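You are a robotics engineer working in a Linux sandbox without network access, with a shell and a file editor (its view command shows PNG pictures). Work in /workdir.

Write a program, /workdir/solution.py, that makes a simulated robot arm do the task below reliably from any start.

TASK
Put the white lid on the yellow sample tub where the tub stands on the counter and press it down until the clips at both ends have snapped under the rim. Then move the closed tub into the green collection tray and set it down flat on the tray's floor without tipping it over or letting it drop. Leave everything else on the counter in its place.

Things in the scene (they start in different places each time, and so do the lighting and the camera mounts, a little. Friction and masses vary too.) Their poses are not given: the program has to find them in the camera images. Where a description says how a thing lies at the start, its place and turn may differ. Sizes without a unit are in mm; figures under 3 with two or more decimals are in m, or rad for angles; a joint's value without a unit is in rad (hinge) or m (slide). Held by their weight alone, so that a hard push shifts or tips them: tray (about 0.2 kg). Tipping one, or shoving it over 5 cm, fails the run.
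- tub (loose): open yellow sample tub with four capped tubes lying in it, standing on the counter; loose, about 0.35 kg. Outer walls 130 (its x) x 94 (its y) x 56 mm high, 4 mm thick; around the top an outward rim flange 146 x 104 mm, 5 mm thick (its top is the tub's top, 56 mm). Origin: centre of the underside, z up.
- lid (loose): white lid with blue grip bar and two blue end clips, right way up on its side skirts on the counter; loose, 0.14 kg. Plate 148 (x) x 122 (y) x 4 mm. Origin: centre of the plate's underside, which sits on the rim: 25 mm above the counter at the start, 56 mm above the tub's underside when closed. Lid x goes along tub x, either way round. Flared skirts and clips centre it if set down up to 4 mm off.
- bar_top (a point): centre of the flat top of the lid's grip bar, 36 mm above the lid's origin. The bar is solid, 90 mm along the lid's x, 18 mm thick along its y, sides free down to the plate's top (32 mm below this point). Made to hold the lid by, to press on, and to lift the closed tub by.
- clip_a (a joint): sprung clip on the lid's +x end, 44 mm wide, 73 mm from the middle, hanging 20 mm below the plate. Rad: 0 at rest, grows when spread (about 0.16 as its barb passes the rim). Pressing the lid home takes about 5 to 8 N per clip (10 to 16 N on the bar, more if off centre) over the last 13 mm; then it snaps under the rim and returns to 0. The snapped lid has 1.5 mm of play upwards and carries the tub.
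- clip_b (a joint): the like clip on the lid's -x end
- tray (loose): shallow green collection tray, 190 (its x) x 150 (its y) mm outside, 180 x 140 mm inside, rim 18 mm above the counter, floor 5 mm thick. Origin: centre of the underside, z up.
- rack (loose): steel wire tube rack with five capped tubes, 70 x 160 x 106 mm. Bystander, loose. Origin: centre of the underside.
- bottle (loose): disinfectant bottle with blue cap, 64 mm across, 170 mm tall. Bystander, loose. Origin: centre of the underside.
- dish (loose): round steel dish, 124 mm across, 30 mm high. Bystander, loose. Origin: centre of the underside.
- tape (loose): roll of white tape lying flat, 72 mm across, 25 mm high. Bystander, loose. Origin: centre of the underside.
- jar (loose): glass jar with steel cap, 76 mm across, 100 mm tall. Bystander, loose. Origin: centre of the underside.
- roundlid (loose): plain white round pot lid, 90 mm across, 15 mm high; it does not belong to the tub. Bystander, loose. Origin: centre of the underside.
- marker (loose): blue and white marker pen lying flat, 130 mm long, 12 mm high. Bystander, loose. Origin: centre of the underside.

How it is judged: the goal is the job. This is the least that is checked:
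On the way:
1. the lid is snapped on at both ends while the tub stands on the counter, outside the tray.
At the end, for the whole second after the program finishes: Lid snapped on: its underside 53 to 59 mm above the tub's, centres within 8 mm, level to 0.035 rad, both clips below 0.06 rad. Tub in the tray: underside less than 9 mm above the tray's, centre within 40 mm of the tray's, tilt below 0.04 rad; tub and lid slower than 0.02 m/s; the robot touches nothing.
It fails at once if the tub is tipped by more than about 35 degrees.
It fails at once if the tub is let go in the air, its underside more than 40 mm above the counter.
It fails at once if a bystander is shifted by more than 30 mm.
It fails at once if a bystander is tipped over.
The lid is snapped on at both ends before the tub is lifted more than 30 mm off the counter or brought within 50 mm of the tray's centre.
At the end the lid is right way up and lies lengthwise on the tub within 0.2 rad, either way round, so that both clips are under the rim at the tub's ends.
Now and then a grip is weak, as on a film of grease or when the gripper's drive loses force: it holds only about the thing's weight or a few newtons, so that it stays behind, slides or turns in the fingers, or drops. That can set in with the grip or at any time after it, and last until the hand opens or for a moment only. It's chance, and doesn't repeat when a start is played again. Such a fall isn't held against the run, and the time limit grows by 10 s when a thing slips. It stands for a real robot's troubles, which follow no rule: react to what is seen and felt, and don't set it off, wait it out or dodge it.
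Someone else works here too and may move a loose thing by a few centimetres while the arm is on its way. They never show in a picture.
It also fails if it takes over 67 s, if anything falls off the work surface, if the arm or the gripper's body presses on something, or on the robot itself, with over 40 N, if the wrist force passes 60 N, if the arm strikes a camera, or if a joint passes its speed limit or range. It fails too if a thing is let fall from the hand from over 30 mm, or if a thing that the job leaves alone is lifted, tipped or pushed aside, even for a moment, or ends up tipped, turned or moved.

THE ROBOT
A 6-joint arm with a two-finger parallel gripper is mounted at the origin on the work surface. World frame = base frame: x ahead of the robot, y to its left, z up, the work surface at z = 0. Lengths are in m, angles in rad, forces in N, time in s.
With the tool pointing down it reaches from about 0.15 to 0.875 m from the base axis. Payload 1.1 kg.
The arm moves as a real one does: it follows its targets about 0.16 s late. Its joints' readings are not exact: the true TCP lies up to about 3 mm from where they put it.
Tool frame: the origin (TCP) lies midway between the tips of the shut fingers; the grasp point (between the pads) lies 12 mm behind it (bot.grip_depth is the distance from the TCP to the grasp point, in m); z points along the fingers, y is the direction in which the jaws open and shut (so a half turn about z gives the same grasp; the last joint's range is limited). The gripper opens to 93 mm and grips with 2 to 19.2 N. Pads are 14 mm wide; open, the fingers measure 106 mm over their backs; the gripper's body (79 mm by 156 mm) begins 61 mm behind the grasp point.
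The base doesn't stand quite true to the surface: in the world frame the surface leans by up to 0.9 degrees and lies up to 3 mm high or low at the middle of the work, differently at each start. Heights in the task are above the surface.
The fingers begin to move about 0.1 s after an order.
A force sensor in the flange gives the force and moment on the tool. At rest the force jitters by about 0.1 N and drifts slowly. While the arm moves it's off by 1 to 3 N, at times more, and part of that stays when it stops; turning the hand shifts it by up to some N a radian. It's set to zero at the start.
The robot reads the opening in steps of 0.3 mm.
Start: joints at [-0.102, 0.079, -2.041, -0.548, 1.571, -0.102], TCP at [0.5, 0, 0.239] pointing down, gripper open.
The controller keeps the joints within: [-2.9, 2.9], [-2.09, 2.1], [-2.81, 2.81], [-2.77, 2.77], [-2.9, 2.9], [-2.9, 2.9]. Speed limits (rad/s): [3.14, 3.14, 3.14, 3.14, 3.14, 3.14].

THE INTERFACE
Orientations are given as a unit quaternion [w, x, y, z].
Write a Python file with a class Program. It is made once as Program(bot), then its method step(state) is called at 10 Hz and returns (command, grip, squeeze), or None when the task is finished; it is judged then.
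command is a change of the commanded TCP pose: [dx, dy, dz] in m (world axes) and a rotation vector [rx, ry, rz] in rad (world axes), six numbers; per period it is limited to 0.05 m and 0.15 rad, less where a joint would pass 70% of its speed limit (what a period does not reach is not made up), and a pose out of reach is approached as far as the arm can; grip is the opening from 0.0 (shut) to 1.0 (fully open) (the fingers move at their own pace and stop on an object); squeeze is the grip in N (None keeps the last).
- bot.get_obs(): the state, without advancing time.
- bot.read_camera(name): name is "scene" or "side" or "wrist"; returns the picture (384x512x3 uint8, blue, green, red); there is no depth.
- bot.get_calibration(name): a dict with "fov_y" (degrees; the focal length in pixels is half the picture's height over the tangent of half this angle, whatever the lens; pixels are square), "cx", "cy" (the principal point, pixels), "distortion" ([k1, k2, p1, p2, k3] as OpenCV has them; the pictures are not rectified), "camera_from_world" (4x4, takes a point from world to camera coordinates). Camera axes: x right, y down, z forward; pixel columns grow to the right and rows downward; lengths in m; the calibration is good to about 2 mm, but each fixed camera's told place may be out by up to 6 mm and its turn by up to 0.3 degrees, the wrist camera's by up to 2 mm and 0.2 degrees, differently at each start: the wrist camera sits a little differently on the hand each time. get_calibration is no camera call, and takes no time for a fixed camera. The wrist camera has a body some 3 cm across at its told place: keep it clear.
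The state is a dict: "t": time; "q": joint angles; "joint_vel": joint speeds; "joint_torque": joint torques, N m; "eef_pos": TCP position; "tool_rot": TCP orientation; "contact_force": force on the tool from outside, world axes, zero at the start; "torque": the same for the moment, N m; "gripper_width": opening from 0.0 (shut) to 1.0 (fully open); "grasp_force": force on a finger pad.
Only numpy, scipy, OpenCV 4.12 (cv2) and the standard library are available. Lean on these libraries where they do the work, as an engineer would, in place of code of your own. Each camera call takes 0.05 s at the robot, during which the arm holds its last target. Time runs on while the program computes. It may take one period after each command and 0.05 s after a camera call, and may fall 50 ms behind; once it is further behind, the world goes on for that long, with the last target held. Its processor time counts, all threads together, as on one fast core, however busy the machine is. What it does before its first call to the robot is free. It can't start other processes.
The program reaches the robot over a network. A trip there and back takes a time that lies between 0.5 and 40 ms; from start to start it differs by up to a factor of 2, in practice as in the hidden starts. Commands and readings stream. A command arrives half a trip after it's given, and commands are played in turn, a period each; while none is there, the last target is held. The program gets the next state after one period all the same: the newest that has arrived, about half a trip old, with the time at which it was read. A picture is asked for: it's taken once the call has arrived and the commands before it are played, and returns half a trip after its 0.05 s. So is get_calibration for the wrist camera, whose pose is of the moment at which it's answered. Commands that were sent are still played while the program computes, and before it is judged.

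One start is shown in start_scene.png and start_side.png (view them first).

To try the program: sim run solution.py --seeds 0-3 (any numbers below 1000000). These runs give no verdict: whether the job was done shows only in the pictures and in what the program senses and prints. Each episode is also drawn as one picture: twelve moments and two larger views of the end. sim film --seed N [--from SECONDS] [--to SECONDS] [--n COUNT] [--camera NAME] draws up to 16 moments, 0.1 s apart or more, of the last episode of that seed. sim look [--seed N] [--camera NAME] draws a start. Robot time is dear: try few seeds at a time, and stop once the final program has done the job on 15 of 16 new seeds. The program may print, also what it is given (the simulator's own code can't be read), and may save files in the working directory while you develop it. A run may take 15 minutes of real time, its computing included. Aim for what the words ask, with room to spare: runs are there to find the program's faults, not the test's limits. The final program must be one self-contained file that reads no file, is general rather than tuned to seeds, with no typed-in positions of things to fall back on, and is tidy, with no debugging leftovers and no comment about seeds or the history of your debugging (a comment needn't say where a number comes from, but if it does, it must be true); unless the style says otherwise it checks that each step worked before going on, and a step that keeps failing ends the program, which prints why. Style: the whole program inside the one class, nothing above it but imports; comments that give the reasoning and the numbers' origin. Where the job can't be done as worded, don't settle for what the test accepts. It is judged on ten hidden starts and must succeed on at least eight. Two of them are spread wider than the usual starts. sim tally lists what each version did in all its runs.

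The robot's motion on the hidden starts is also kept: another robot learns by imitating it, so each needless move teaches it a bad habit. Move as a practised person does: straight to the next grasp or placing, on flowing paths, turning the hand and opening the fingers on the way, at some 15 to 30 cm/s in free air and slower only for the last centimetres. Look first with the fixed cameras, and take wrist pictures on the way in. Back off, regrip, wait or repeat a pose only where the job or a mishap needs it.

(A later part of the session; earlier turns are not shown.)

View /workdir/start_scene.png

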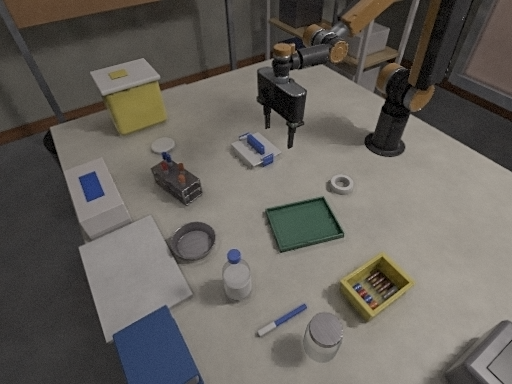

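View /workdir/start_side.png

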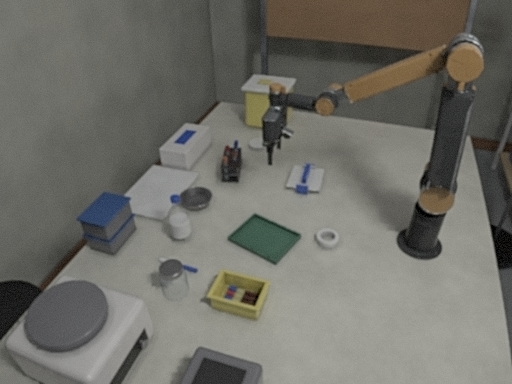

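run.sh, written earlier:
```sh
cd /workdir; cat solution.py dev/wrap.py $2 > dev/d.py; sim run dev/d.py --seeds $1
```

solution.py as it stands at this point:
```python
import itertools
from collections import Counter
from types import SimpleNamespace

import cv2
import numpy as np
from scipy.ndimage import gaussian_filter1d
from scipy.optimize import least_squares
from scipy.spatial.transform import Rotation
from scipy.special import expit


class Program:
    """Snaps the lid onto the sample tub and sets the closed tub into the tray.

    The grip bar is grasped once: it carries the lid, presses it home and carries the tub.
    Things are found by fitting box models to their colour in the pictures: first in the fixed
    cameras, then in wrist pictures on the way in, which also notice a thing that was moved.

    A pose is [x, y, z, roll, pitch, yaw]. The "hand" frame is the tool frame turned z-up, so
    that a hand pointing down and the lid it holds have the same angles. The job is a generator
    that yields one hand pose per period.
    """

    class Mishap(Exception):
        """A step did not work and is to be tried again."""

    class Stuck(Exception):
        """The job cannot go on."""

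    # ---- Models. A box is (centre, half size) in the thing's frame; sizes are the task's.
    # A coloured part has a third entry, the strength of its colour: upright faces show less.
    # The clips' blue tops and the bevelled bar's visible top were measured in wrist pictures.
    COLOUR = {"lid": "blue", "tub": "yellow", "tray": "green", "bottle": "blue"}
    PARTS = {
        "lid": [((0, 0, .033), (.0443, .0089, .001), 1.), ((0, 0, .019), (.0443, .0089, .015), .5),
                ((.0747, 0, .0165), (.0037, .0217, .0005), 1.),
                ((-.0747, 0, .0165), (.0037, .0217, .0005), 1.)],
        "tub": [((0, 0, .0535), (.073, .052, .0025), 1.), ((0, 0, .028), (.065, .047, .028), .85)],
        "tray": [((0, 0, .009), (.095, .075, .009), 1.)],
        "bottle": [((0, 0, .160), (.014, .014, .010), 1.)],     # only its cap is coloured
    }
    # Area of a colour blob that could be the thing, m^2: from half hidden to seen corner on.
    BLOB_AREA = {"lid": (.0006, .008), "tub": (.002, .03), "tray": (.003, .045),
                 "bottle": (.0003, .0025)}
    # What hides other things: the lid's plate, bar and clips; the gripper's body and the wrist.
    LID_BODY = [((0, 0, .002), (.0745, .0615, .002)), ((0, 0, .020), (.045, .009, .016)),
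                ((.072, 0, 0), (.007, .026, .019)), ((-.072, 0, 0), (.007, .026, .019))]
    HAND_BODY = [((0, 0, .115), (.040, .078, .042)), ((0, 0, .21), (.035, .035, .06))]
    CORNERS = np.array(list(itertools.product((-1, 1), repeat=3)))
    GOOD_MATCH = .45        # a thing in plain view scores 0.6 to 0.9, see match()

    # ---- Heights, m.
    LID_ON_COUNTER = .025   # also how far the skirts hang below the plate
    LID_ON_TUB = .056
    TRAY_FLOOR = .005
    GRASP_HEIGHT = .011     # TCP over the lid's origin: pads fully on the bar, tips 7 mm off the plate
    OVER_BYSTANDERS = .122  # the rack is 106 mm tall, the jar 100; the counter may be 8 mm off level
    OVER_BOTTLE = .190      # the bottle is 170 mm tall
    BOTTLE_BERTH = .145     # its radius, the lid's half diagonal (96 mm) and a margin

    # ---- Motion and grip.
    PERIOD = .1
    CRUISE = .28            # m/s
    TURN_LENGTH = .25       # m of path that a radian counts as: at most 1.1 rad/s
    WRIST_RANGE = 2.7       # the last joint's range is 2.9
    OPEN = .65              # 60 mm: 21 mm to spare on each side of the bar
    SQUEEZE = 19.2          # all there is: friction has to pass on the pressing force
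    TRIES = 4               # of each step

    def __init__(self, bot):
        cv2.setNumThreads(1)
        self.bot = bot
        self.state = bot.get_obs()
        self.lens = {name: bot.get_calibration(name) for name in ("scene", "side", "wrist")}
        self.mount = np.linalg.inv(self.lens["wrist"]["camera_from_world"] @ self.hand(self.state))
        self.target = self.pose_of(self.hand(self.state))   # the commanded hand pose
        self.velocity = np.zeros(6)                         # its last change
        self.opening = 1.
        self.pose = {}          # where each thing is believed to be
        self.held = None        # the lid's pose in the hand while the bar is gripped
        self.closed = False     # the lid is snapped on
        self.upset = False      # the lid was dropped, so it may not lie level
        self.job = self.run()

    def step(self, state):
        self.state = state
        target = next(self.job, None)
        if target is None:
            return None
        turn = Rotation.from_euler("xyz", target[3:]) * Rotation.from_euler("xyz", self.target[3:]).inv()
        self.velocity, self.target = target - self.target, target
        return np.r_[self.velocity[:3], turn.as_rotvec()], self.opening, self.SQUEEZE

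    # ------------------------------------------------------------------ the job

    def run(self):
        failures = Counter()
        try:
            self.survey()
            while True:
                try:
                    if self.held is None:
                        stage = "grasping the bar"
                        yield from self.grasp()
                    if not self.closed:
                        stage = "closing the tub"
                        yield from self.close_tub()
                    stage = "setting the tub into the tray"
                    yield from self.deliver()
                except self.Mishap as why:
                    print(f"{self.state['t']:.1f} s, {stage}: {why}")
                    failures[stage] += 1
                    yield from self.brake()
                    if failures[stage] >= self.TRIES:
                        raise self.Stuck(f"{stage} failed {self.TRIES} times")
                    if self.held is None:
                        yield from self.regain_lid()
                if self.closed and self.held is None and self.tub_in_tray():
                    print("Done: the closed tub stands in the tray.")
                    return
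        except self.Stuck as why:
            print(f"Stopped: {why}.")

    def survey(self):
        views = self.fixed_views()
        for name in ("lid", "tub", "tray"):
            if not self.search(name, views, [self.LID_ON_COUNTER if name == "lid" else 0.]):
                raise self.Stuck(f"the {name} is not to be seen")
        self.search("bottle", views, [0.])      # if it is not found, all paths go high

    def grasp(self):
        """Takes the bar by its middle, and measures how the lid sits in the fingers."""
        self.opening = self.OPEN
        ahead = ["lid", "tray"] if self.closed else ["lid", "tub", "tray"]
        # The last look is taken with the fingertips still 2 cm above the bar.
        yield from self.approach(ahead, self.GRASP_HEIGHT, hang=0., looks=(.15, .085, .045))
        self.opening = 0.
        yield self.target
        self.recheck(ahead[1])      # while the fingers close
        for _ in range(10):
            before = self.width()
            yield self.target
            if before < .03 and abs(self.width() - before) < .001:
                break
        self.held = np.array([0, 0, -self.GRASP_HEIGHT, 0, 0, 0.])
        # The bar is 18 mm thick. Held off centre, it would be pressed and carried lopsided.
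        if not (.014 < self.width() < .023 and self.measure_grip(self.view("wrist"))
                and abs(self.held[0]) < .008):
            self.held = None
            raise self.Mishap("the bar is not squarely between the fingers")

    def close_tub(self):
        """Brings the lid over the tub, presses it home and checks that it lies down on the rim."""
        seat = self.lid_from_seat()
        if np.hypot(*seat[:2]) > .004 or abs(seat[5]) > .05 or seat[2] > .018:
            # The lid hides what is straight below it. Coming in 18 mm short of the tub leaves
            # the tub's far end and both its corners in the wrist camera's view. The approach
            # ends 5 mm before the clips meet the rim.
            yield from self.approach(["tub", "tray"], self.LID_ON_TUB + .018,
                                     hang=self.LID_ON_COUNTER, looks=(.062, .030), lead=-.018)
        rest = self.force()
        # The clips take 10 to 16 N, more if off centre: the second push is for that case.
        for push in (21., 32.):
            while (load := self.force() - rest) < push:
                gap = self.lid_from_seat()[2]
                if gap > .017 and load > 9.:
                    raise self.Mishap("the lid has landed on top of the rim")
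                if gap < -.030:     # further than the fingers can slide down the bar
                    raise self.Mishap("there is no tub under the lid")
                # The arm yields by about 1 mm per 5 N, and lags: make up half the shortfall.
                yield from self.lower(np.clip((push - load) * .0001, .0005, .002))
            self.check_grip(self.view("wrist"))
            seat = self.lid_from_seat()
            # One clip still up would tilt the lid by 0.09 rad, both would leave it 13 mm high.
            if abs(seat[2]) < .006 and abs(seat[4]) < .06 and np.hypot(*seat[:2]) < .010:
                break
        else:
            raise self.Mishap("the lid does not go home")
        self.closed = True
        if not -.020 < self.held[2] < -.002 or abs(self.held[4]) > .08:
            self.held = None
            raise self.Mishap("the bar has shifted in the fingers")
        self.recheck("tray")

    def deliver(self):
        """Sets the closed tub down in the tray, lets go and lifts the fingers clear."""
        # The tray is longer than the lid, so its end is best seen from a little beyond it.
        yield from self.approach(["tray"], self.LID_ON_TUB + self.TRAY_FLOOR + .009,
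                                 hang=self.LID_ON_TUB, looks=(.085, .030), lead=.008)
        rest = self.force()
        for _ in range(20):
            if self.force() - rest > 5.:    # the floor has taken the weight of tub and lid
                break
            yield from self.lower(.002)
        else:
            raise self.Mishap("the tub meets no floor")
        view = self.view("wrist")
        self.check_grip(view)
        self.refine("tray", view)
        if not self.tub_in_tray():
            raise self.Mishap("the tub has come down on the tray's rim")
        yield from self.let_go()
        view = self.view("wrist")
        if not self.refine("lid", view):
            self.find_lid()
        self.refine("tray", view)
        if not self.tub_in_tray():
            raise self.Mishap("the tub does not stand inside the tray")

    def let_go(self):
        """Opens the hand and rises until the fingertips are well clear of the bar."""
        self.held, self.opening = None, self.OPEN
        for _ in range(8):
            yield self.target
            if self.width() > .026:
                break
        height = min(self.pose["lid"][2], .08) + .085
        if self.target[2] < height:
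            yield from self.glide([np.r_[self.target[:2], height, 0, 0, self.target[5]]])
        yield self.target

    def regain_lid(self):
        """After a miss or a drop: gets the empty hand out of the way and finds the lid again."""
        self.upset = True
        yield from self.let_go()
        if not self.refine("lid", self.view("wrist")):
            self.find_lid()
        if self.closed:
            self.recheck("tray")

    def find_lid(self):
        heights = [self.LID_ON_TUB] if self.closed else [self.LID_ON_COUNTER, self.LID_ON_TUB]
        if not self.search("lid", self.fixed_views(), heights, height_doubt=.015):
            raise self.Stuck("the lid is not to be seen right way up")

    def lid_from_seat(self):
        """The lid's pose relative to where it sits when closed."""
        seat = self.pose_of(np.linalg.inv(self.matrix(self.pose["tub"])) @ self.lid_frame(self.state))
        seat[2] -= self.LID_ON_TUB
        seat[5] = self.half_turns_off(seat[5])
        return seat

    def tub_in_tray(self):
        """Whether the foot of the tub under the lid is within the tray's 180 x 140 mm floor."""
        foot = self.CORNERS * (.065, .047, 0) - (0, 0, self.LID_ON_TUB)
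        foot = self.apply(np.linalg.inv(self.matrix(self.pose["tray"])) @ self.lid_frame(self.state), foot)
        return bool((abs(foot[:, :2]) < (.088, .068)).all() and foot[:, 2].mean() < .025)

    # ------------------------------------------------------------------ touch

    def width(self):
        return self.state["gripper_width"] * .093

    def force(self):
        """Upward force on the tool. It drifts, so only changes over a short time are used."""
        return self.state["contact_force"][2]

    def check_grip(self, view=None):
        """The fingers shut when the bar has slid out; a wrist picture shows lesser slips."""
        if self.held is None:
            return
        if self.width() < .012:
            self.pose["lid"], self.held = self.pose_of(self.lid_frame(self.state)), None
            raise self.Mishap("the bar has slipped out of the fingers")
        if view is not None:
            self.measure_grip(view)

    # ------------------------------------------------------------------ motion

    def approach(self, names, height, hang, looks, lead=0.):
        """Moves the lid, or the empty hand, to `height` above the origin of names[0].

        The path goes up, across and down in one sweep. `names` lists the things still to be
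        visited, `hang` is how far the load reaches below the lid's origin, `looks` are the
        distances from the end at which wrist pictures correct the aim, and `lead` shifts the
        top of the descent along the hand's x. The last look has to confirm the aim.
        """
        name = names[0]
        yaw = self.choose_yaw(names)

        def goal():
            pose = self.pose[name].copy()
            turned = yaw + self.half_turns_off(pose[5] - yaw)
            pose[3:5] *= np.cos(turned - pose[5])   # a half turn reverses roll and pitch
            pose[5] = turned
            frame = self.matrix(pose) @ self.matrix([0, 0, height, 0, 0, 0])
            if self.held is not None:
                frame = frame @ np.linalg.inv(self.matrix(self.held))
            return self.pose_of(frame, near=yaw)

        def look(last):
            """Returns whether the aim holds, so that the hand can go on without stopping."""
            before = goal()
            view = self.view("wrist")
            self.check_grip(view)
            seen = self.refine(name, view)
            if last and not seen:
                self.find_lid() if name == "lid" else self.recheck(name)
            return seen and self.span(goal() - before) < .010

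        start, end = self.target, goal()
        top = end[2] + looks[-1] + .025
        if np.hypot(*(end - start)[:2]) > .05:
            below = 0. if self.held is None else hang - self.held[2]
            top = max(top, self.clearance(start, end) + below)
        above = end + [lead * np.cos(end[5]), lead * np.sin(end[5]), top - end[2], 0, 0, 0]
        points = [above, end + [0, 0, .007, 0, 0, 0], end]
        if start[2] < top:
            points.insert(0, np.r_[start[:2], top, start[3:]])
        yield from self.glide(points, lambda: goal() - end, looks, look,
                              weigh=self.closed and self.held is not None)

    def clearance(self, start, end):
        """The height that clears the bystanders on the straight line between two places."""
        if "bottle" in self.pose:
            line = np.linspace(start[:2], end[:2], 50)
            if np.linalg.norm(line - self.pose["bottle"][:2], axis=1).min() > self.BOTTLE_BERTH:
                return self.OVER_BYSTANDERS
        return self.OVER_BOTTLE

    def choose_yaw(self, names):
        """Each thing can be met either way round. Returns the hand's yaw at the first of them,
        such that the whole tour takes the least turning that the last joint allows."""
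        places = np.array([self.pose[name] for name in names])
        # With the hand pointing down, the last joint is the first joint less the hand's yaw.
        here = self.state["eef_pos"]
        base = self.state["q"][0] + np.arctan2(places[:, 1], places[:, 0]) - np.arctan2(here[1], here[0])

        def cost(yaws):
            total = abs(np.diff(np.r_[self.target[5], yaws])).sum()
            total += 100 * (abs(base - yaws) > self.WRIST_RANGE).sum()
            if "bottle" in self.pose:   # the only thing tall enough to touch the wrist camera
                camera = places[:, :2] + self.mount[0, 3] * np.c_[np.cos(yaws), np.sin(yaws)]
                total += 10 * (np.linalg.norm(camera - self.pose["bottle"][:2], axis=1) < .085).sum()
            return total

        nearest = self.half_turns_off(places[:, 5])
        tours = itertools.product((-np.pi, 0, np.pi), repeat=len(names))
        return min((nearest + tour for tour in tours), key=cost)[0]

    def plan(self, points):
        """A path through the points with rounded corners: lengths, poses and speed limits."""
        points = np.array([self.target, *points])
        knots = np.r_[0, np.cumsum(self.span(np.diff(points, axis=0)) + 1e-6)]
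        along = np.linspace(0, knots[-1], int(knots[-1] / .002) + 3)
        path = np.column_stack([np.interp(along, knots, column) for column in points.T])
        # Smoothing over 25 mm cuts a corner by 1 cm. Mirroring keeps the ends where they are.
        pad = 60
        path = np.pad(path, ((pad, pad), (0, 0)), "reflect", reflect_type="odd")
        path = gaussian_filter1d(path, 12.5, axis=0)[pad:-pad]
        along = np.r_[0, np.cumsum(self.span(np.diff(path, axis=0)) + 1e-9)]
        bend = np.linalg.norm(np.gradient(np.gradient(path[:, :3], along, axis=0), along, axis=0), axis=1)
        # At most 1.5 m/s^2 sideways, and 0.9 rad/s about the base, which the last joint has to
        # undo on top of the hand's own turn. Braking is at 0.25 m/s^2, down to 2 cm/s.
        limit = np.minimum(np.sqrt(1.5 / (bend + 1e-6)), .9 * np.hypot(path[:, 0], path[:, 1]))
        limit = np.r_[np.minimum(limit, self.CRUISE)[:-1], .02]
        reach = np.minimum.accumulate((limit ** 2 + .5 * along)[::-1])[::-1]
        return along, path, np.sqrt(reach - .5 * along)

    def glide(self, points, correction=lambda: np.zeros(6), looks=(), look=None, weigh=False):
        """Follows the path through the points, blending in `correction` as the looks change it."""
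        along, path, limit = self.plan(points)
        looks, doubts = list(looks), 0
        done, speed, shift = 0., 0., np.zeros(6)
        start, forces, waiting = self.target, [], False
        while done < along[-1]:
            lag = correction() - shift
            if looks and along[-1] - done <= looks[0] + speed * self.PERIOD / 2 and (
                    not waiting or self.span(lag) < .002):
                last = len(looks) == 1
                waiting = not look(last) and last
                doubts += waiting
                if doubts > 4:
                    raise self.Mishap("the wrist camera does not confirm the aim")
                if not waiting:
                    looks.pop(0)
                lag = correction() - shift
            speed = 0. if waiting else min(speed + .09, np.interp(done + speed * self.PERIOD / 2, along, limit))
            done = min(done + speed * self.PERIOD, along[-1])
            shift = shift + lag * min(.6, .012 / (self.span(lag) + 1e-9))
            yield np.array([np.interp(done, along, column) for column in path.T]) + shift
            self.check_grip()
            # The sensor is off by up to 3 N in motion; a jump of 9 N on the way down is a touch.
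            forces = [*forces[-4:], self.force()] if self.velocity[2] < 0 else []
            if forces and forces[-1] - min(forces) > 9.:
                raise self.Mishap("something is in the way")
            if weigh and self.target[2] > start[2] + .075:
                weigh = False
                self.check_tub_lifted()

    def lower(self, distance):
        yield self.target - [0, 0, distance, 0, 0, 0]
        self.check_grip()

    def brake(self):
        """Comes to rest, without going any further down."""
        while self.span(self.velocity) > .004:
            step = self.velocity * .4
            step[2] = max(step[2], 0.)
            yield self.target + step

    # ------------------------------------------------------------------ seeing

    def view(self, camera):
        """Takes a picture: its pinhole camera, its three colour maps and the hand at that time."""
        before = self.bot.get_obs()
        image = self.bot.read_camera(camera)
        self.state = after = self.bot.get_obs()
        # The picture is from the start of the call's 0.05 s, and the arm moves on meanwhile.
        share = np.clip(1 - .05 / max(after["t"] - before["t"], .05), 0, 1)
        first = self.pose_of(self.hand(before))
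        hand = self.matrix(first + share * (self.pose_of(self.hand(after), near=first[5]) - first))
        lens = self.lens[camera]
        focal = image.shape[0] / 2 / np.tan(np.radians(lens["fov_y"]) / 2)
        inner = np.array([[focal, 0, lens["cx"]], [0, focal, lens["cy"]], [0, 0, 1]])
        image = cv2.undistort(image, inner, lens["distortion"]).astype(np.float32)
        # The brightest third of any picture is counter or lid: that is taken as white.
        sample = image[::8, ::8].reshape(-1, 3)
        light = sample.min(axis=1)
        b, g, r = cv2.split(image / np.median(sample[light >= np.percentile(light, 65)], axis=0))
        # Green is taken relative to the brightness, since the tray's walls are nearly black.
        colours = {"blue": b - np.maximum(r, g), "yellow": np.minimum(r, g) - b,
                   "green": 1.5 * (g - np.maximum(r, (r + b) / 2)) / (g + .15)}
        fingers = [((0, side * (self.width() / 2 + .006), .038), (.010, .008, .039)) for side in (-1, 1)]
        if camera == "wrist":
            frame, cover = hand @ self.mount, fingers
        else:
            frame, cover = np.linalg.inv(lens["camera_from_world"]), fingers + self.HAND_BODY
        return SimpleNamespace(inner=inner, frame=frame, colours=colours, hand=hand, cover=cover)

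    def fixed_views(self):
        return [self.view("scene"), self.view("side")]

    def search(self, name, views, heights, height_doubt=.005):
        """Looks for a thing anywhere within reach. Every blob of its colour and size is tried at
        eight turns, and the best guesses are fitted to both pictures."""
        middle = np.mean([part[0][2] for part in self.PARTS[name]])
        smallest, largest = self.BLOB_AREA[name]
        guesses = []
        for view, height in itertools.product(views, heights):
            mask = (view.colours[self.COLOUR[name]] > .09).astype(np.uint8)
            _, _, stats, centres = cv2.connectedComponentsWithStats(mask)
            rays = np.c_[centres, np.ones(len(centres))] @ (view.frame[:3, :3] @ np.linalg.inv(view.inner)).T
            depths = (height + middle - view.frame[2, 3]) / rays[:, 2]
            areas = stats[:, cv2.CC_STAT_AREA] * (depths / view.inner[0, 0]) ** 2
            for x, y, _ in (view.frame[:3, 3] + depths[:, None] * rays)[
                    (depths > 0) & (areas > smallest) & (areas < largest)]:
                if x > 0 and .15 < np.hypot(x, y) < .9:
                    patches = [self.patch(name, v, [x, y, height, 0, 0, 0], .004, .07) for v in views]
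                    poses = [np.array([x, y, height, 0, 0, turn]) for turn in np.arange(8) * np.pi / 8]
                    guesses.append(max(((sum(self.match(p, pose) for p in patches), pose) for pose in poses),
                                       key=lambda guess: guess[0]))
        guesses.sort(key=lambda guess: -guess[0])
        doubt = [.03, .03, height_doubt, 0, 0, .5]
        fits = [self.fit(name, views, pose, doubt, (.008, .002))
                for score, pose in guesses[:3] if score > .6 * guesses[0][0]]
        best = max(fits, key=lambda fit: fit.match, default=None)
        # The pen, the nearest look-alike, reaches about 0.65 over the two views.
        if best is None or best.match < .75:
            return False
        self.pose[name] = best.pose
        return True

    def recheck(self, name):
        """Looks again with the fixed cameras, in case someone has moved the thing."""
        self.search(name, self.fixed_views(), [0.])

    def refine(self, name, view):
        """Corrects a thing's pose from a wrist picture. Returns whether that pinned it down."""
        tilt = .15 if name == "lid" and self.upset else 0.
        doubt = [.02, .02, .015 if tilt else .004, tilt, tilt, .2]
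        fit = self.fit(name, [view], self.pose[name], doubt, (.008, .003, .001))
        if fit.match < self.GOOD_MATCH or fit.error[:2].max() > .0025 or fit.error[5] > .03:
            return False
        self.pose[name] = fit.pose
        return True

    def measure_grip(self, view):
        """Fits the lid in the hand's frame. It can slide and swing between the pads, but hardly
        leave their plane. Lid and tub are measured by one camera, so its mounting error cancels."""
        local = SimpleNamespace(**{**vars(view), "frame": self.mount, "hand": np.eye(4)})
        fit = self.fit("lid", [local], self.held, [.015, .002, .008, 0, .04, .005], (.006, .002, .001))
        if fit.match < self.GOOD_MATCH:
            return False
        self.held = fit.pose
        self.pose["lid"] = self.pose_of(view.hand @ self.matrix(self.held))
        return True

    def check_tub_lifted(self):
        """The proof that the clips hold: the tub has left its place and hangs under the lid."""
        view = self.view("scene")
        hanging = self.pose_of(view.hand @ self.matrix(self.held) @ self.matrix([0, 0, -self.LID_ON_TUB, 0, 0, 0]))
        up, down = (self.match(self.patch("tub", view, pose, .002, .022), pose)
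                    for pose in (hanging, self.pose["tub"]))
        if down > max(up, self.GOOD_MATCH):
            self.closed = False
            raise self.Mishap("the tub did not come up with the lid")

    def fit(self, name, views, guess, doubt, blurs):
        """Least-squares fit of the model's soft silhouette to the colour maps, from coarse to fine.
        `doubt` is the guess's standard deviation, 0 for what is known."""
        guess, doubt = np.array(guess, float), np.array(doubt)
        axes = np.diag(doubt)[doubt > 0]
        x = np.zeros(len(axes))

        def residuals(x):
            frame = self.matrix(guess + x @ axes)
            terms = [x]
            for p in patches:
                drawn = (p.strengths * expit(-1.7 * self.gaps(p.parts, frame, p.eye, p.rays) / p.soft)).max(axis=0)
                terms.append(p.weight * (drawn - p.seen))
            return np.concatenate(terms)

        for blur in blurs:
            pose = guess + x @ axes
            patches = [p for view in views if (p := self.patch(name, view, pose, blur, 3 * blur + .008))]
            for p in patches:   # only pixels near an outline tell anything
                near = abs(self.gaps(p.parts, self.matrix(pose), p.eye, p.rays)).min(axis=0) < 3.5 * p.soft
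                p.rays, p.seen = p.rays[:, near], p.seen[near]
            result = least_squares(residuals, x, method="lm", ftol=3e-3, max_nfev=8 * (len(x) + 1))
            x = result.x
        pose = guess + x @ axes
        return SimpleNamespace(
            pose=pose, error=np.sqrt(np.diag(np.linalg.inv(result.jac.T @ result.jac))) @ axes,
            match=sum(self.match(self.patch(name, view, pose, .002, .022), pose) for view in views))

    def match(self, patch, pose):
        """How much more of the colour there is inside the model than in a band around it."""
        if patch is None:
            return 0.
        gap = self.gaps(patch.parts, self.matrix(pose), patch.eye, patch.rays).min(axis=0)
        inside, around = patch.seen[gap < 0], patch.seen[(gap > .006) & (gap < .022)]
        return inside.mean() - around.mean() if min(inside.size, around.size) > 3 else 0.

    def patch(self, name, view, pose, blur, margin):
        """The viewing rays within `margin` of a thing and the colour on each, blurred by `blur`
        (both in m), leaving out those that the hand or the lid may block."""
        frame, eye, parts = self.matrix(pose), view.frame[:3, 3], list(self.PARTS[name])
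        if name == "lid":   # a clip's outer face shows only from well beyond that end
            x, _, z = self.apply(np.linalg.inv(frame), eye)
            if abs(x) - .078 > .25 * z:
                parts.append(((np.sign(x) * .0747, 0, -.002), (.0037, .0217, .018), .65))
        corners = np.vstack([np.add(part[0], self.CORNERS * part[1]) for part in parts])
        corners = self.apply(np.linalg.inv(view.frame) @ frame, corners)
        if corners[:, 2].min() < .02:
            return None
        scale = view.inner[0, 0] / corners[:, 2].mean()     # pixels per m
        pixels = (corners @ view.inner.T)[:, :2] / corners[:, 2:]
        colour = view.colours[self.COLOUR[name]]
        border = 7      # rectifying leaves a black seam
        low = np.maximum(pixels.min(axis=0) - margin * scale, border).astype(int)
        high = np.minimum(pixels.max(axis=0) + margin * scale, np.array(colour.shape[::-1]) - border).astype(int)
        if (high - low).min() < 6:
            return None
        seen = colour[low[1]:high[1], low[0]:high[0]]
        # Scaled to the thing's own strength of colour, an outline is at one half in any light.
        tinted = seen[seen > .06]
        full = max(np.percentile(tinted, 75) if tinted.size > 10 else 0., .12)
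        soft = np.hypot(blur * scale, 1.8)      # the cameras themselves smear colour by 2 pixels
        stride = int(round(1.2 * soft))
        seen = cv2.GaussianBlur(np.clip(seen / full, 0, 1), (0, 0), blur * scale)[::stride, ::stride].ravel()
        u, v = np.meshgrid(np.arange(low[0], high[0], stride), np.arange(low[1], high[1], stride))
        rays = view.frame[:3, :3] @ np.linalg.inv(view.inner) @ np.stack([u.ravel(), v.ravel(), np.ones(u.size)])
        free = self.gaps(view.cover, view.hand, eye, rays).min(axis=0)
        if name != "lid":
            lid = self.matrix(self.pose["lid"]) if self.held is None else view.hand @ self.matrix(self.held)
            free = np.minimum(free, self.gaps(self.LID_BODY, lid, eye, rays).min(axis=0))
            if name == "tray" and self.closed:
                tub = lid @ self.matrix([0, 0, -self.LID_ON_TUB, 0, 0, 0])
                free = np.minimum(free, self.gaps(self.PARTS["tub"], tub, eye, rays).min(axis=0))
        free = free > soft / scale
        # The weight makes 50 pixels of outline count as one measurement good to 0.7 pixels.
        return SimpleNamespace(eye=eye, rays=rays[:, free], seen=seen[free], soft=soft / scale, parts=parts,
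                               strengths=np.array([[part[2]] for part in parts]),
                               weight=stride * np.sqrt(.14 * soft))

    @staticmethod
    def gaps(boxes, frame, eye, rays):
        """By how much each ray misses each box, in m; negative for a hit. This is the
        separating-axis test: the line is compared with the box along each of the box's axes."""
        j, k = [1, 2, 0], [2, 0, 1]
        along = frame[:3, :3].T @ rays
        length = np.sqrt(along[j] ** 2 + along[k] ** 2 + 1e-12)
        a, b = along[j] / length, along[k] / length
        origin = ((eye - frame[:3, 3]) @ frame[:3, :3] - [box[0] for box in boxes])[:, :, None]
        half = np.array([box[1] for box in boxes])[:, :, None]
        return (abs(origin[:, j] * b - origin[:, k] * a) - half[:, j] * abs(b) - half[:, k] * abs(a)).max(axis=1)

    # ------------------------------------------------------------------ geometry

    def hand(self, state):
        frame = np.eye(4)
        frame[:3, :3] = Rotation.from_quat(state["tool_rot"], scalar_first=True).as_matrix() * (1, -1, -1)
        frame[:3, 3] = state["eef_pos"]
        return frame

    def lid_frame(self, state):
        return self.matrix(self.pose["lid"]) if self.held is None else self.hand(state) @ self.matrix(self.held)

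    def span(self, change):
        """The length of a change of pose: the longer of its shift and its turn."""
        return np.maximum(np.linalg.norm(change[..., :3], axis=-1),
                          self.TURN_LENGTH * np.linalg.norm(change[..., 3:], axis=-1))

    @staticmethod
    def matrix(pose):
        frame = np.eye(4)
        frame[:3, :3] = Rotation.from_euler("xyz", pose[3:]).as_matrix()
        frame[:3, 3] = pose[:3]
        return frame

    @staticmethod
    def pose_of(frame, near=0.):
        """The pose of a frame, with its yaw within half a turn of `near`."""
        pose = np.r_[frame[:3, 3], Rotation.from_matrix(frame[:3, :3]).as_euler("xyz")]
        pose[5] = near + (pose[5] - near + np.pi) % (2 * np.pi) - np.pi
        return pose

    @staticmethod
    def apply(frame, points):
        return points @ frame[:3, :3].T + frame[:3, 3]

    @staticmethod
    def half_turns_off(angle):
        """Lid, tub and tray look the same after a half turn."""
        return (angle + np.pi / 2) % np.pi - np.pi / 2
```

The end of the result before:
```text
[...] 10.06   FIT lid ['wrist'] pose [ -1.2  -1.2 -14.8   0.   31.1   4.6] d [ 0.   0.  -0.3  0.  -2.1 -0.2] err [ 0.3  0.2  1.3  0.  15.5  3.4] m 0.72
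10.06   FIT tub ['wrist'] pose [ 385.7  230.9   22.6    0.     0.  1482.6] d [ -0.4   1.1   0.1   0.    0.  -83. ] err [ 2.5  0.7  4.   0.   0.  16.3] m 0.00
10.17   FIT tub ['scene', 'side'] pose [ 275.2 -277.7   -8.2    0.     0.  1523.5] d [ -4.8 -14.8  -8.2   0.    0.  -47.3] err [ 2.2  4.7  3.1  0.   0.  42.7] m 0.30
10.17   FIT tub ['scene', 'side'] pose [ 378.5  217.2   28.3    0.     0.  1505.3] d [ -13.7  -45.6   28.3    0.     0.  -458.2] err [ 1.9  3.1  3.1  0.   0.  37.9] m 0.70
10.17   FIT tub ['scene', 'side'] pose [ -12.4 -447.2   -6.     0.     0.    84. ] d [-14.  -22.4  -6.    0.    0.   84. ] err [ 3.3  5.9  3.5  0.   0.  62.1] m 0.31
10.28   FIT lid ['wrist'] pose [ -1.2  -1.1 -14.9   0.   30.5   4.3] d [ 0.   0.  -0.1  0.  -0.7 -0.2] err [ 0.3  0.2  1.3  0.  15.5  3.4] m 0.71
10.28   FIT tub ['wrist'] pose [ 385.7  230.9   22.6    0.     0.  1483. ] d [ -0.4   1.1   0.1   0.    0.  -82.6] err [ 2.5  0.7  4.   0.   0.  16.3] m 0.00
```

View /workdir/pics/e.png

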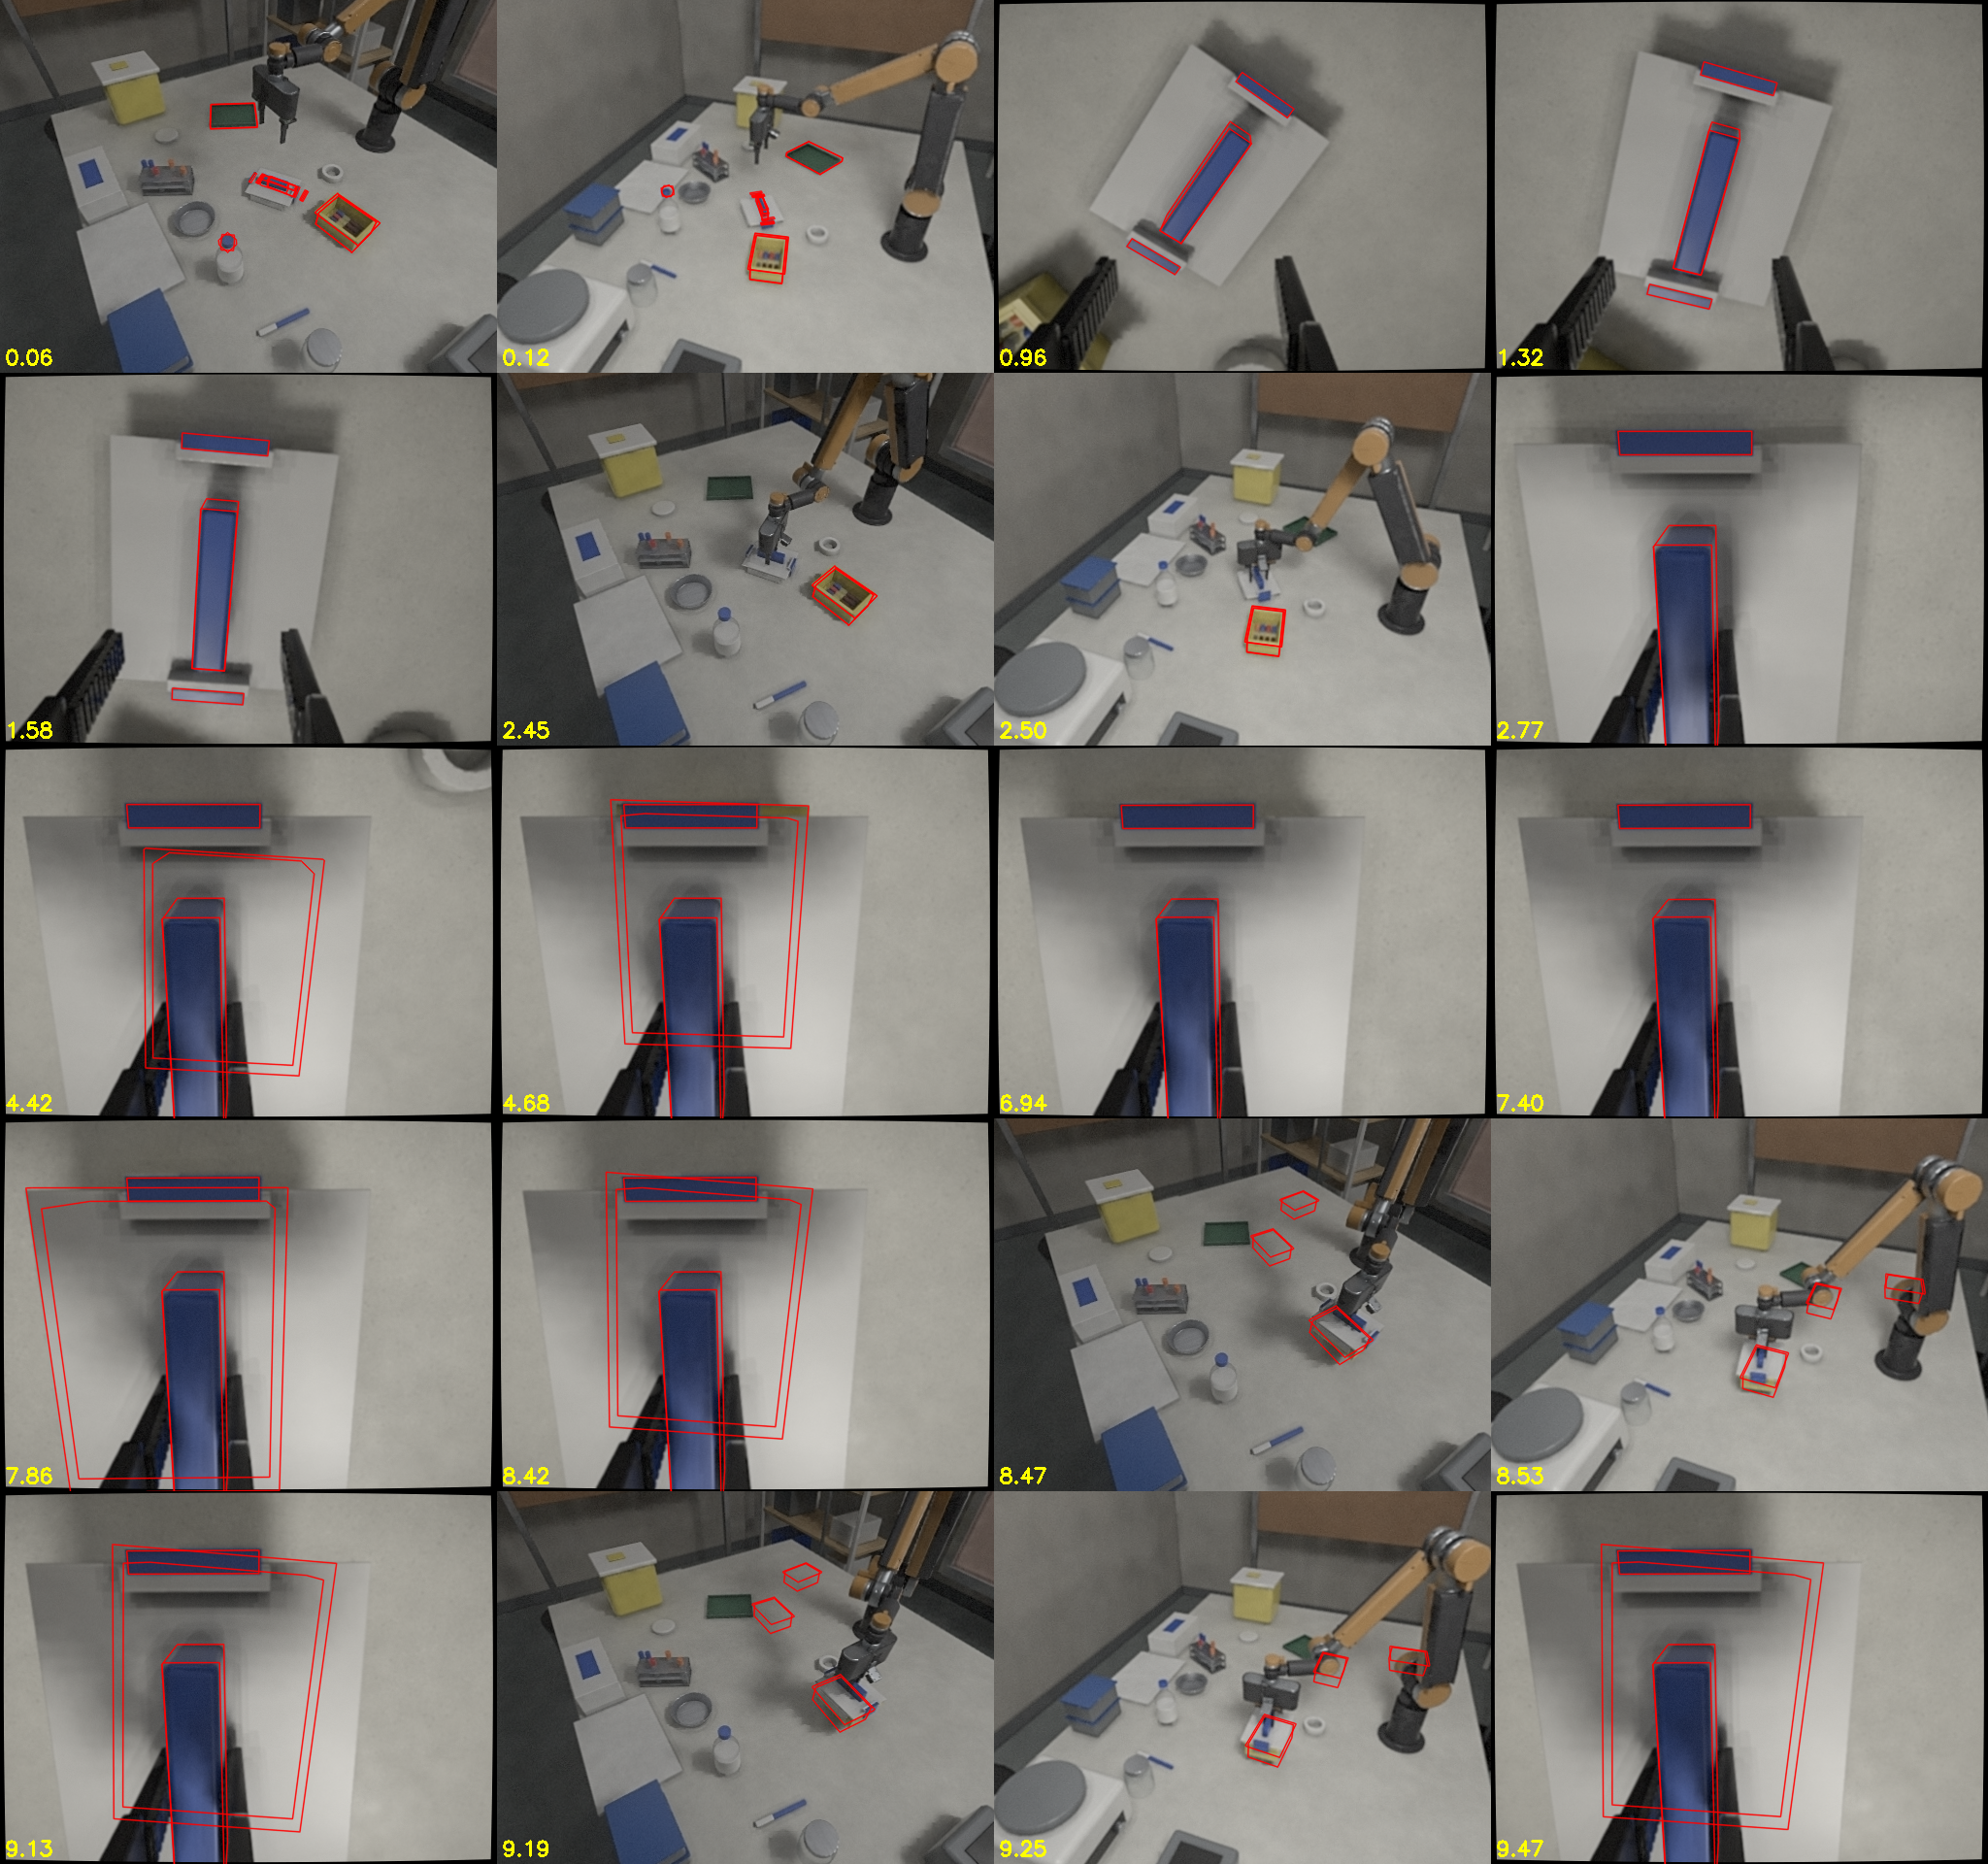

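```bash
cd /workdir; python3 - <<'E'
s=open('solution.py').read()
def rep(a,b):
    global s
    assert s.count(a)==1,a
    s=s.replace(a,b)
rep('''[((0, 0, .033), (.0443, .0089, .001), 1.), ((0, 0, .019), (.0443, .0089, .015), .5),
                ((.0747, 0, .0165), (.0037, .0217, .0005), 1.),
                ((-.0747, 0, .0165), (.0037, .0217, .0005), 1.)]''','''[((0, 0, .0315), (.0442, .0089, .001), 1.), ((0, 0, .019), (.0442, .0089, .015), .5),
                ((.0746, 0, .0155), (.0037, .0217, .0005), 1.),
                ((-.0746, 0, .0155), (.0037, .0217, .0005), 1.)]''')
rep("((np.sign(x) * .0747, 0, -.002)","((np.sign(x) * .0746, 0, -.002)")
rep('''        for _ in range(10):
            before = self.width()
            yield self.target
            if before < .03 and abs(self.width() - before) < .001:
                break
''','''        for _ in range(8):
            if self.width() < .020:
                break
            yield self.target
''')
a=s.index('        seat = self.lid_from_seat()\n        if np.hypot');b=s.index('    def deliver')
s=s[:a]+'''        seat = self.lid_from_seat()
        if np.hypot(*seat[:2]) > .006 or abs(seat[5]) > .06 or seat[2] > .016:
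            # The lid hides what is straight below it. Coming down at a slant from behind keeps
            # the tub's far end and both its corners in the wrist camera's view. The skirts run
            # along the slant, and it ends just before the clips' tips are level with the rim.
            yield from self.approach(["tub", "tray"], self.LID_ON_TUB + .022,
                                     hang=self.LID_ON_COUNTER, looks=(.060, .035), lead=-.028)
        rest = self.force()
        # The clips take 10 to 16 N, more if off centre: the second push is for that case.
        for push in (20., 32.):
            while (load := self.force() - rest) < push:
                gap = self.lid_from_seat()[2]
                if gap > .017 and load > 9.:
                    raise self.Mishap("the lid has landed on top of the rim")
                if gap < -.045:     # lower than the counter would stop it
                    raise self.Mishap("there is nothing under the lid")
                # The arm yields by about 1 mm per 5 N, and lags: make up half the shortfall.
                yield from self.lower(np.clip((push - load) * .0001, .0006, .002) + .001 * (gap > .010))
            self.check_grip(self.view("wrist"))
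            seat = self.lid_from_seat()
            # One clip still up would tilt the lid by 0.09 rad, both would leave it 13 mm high.
            tilted = abs(seat[4]) > .06
            if seat[2] < -.020:
                raise self.Mishap("the lid has missed the tub")
            if seat[2] < .008 and not tilted:
                break
        else:
            if seat[2] < .016:  # lifting by one clip could tip the tub: let go and grip afresh
                self.held = None
            raise self.Mishap("the lid does not go home")
        self.closed = True
        self.pose["tub"] = self.pose_of(self.tub_under(self.lid_frame(self.state)))
        if self.held[2] < -.020 or abs(self.held[4]) > .08:
            self.held = None
            raise self.Mishap("the bar has shifted too far in the fingers to carry the tub")
        self.recheck("tray")

'''+s[b:]
rep('''        foot = self.CORNERS * (.065, .047, 0) - (0, 0, self.LID_ON_TUB)
        foot = self.apply(np.linalg.inv(self.matrix(self.pose["tray"])) @ self.lid_frame(self.state), foot)
''','''        tub = np.linalg.inv(self.matrix(self.pose["tray"])) @ self.tub_under(self.lid_frame(self.state))
        foot = self.apply(tub, self.CORNERS * (.065, .047, 0))
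''')
rep('''self.pose_of(view.hand @ self.matrix(self.held) @ self.matrix([0, 0, -self.LID_ON_TUB, 0, 0, 0]))''','''self.pose_of(self.tub_under(view.hand @ self.matrix(self.held)))''')
rep('''                tub = lid @ self.matrix([0, 0, -self.LID_ON_TUB, 0, 0, 0])
                free = np.minimum(free, self.gaps(self.PARTS["tub"], tub, eye, rays).min(axis=0))''','''                free = np.minimum(free, self.gaps(self.PARTS["tub"], self.tub_under(lid), eye, rays).min(axis=0))''')
rep('''    def span(self''','''    def tub_under(self, lid):
        return lid @ self.matrix([0, 0, -self.LID_ON_TUB, 0, 0, 0])

    def span(self''')
rep('''        points = [above, end + [0, 0, .007, 0, 0, 0], end]
''','''        points = [above, end]
''')
rep('''            if "bottle" in self.pose:   # the only thing tall enough to touch the wrist camera
                camera = places[:, :2] + self.mount[0, 3] * np.c_[np.cos(yaws), np.sin(yaws)]
                total += 10 * (np.linalg.norm(camera - self.pose["bottle"][:2], axis=1) < .085).sum()
''','''            if "bottle" in self.pose:
                tips = places[:, :2] + overhang * np.c_[np.cos(yaws), np.sin(yaws)]
                total += 10 * (np.linalg.norm(tips - self.pose["bottle"][:2], axis=1) < .075).sum()
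''')
rep('''        def cost(yaws):''','''        # To be turned away from the bottle: at the lid the wrist camera, which comes down to the
        # bottle's height, and at the tub the lid's rear end on its slanting way down.
        overhang = np.array([[{"lid": self.mount[0, 3], "tub": -.09, "tray": 0.}[name]] for name in names])

        def cost(yaws):''')
rep('''        fit = self.fit(name, [view], self.pose[name], doubt, (.008, .003, .001))
''','''        blurs = (.008, .003, .001)
        fit = self.fit(name, [view], self.pose[name], doubt, blurs)
        if name == "lid" and fit.match < .65:
            # If the lid was moved, its thin blue parts may lie beyond the fit's reach.
            patch = self.patch(name, view, self.pose[name], .005, .07)
            steps = np.linspace(-.048, .048, 9)
            guess = max((self.pose[name] + [x, y, 0, 0, 0, 0] for x in steps for y in steps),
                        key=lambda pose: self.match(patch, pose))
            fit = max(fit, self.fit(name, [view], guess, doubt, blurs), key=lambda fit: fit.match)
''')
rep('''                frame = frame @ np.linalg.inv(self.matrix(self.held))
''','''                held = self.held.copy()
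                held[4] *= abs(held[4]) > .04   # a smaller swing is within the measuring error
                frame = frame @ np.linalg.inv(self.matrix(held))
''')
open('solution.py','w').write(s)
E
bash dev/run.sh 0-3
```

```text
seed 0: ran (14.27 s, 0.22 s of it while the program computed)
  peaks (forces smoothed over 0.04 s; joint_speed as a share of its limit): {'wrist_N': 26.44, 'joint_speed': 0.37}
  printed:
    Done: the closed tub stands in the tray.
    log 483_15
seed 1: ran (13.75 s, 0.23 s of it while the program computed)
  peaks (forces smoothed over 0.04 s; joint_speed as a share of its limit): {'wrist_N': 32.36, 'joint_speed': 0.51}
  printed:
    Done: the closed tub stands in the tray.
    log 536_336
seed 2: stopped at 67.00 s: out of time (67.0 s, 0.24 s of it while the program computed)
  peaks (forces smoothed over 0.04 s; joint_speed as a share of its limit): {'wrist_N': 2.41, 'joint_speed': 0.43}; upsets: ['lid was moved 19 mm at 1.0 s']
seed 3: ran (17.52 s, 0.67 s of it while the program computed)
  peaks (forces smoothed over 0.04 s; joint_speed as a share of its limit): {'wrist_N': 33.54, 'joint_speed': 0.21}; upsets: ['lid was moved 25 mm at 0.6 s']
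  printed:
    6.8 s, closing the tub: the lid does not go home
    11.6 s, closing the tub: the wrist camera does not confirm the aim
    14.0 s, closing the tub: the wrist camera does not confirm the aim
    16.1 s, closing the tub: the wrist camera does not confirm the aim
    Stopped: closing the tub failed 4 times.
    log 543_64
seed 0 drawn, picture: /workdir/pics/film_18_0.png
seed 1 drawn, picture: /workdir/pics/film_18_1.png
seed 2 drawn, picture: /workdir/pics/film_18_2.png
seed 3 drawn, picture: /workdir/pics/film_18_3.png
4 run
```

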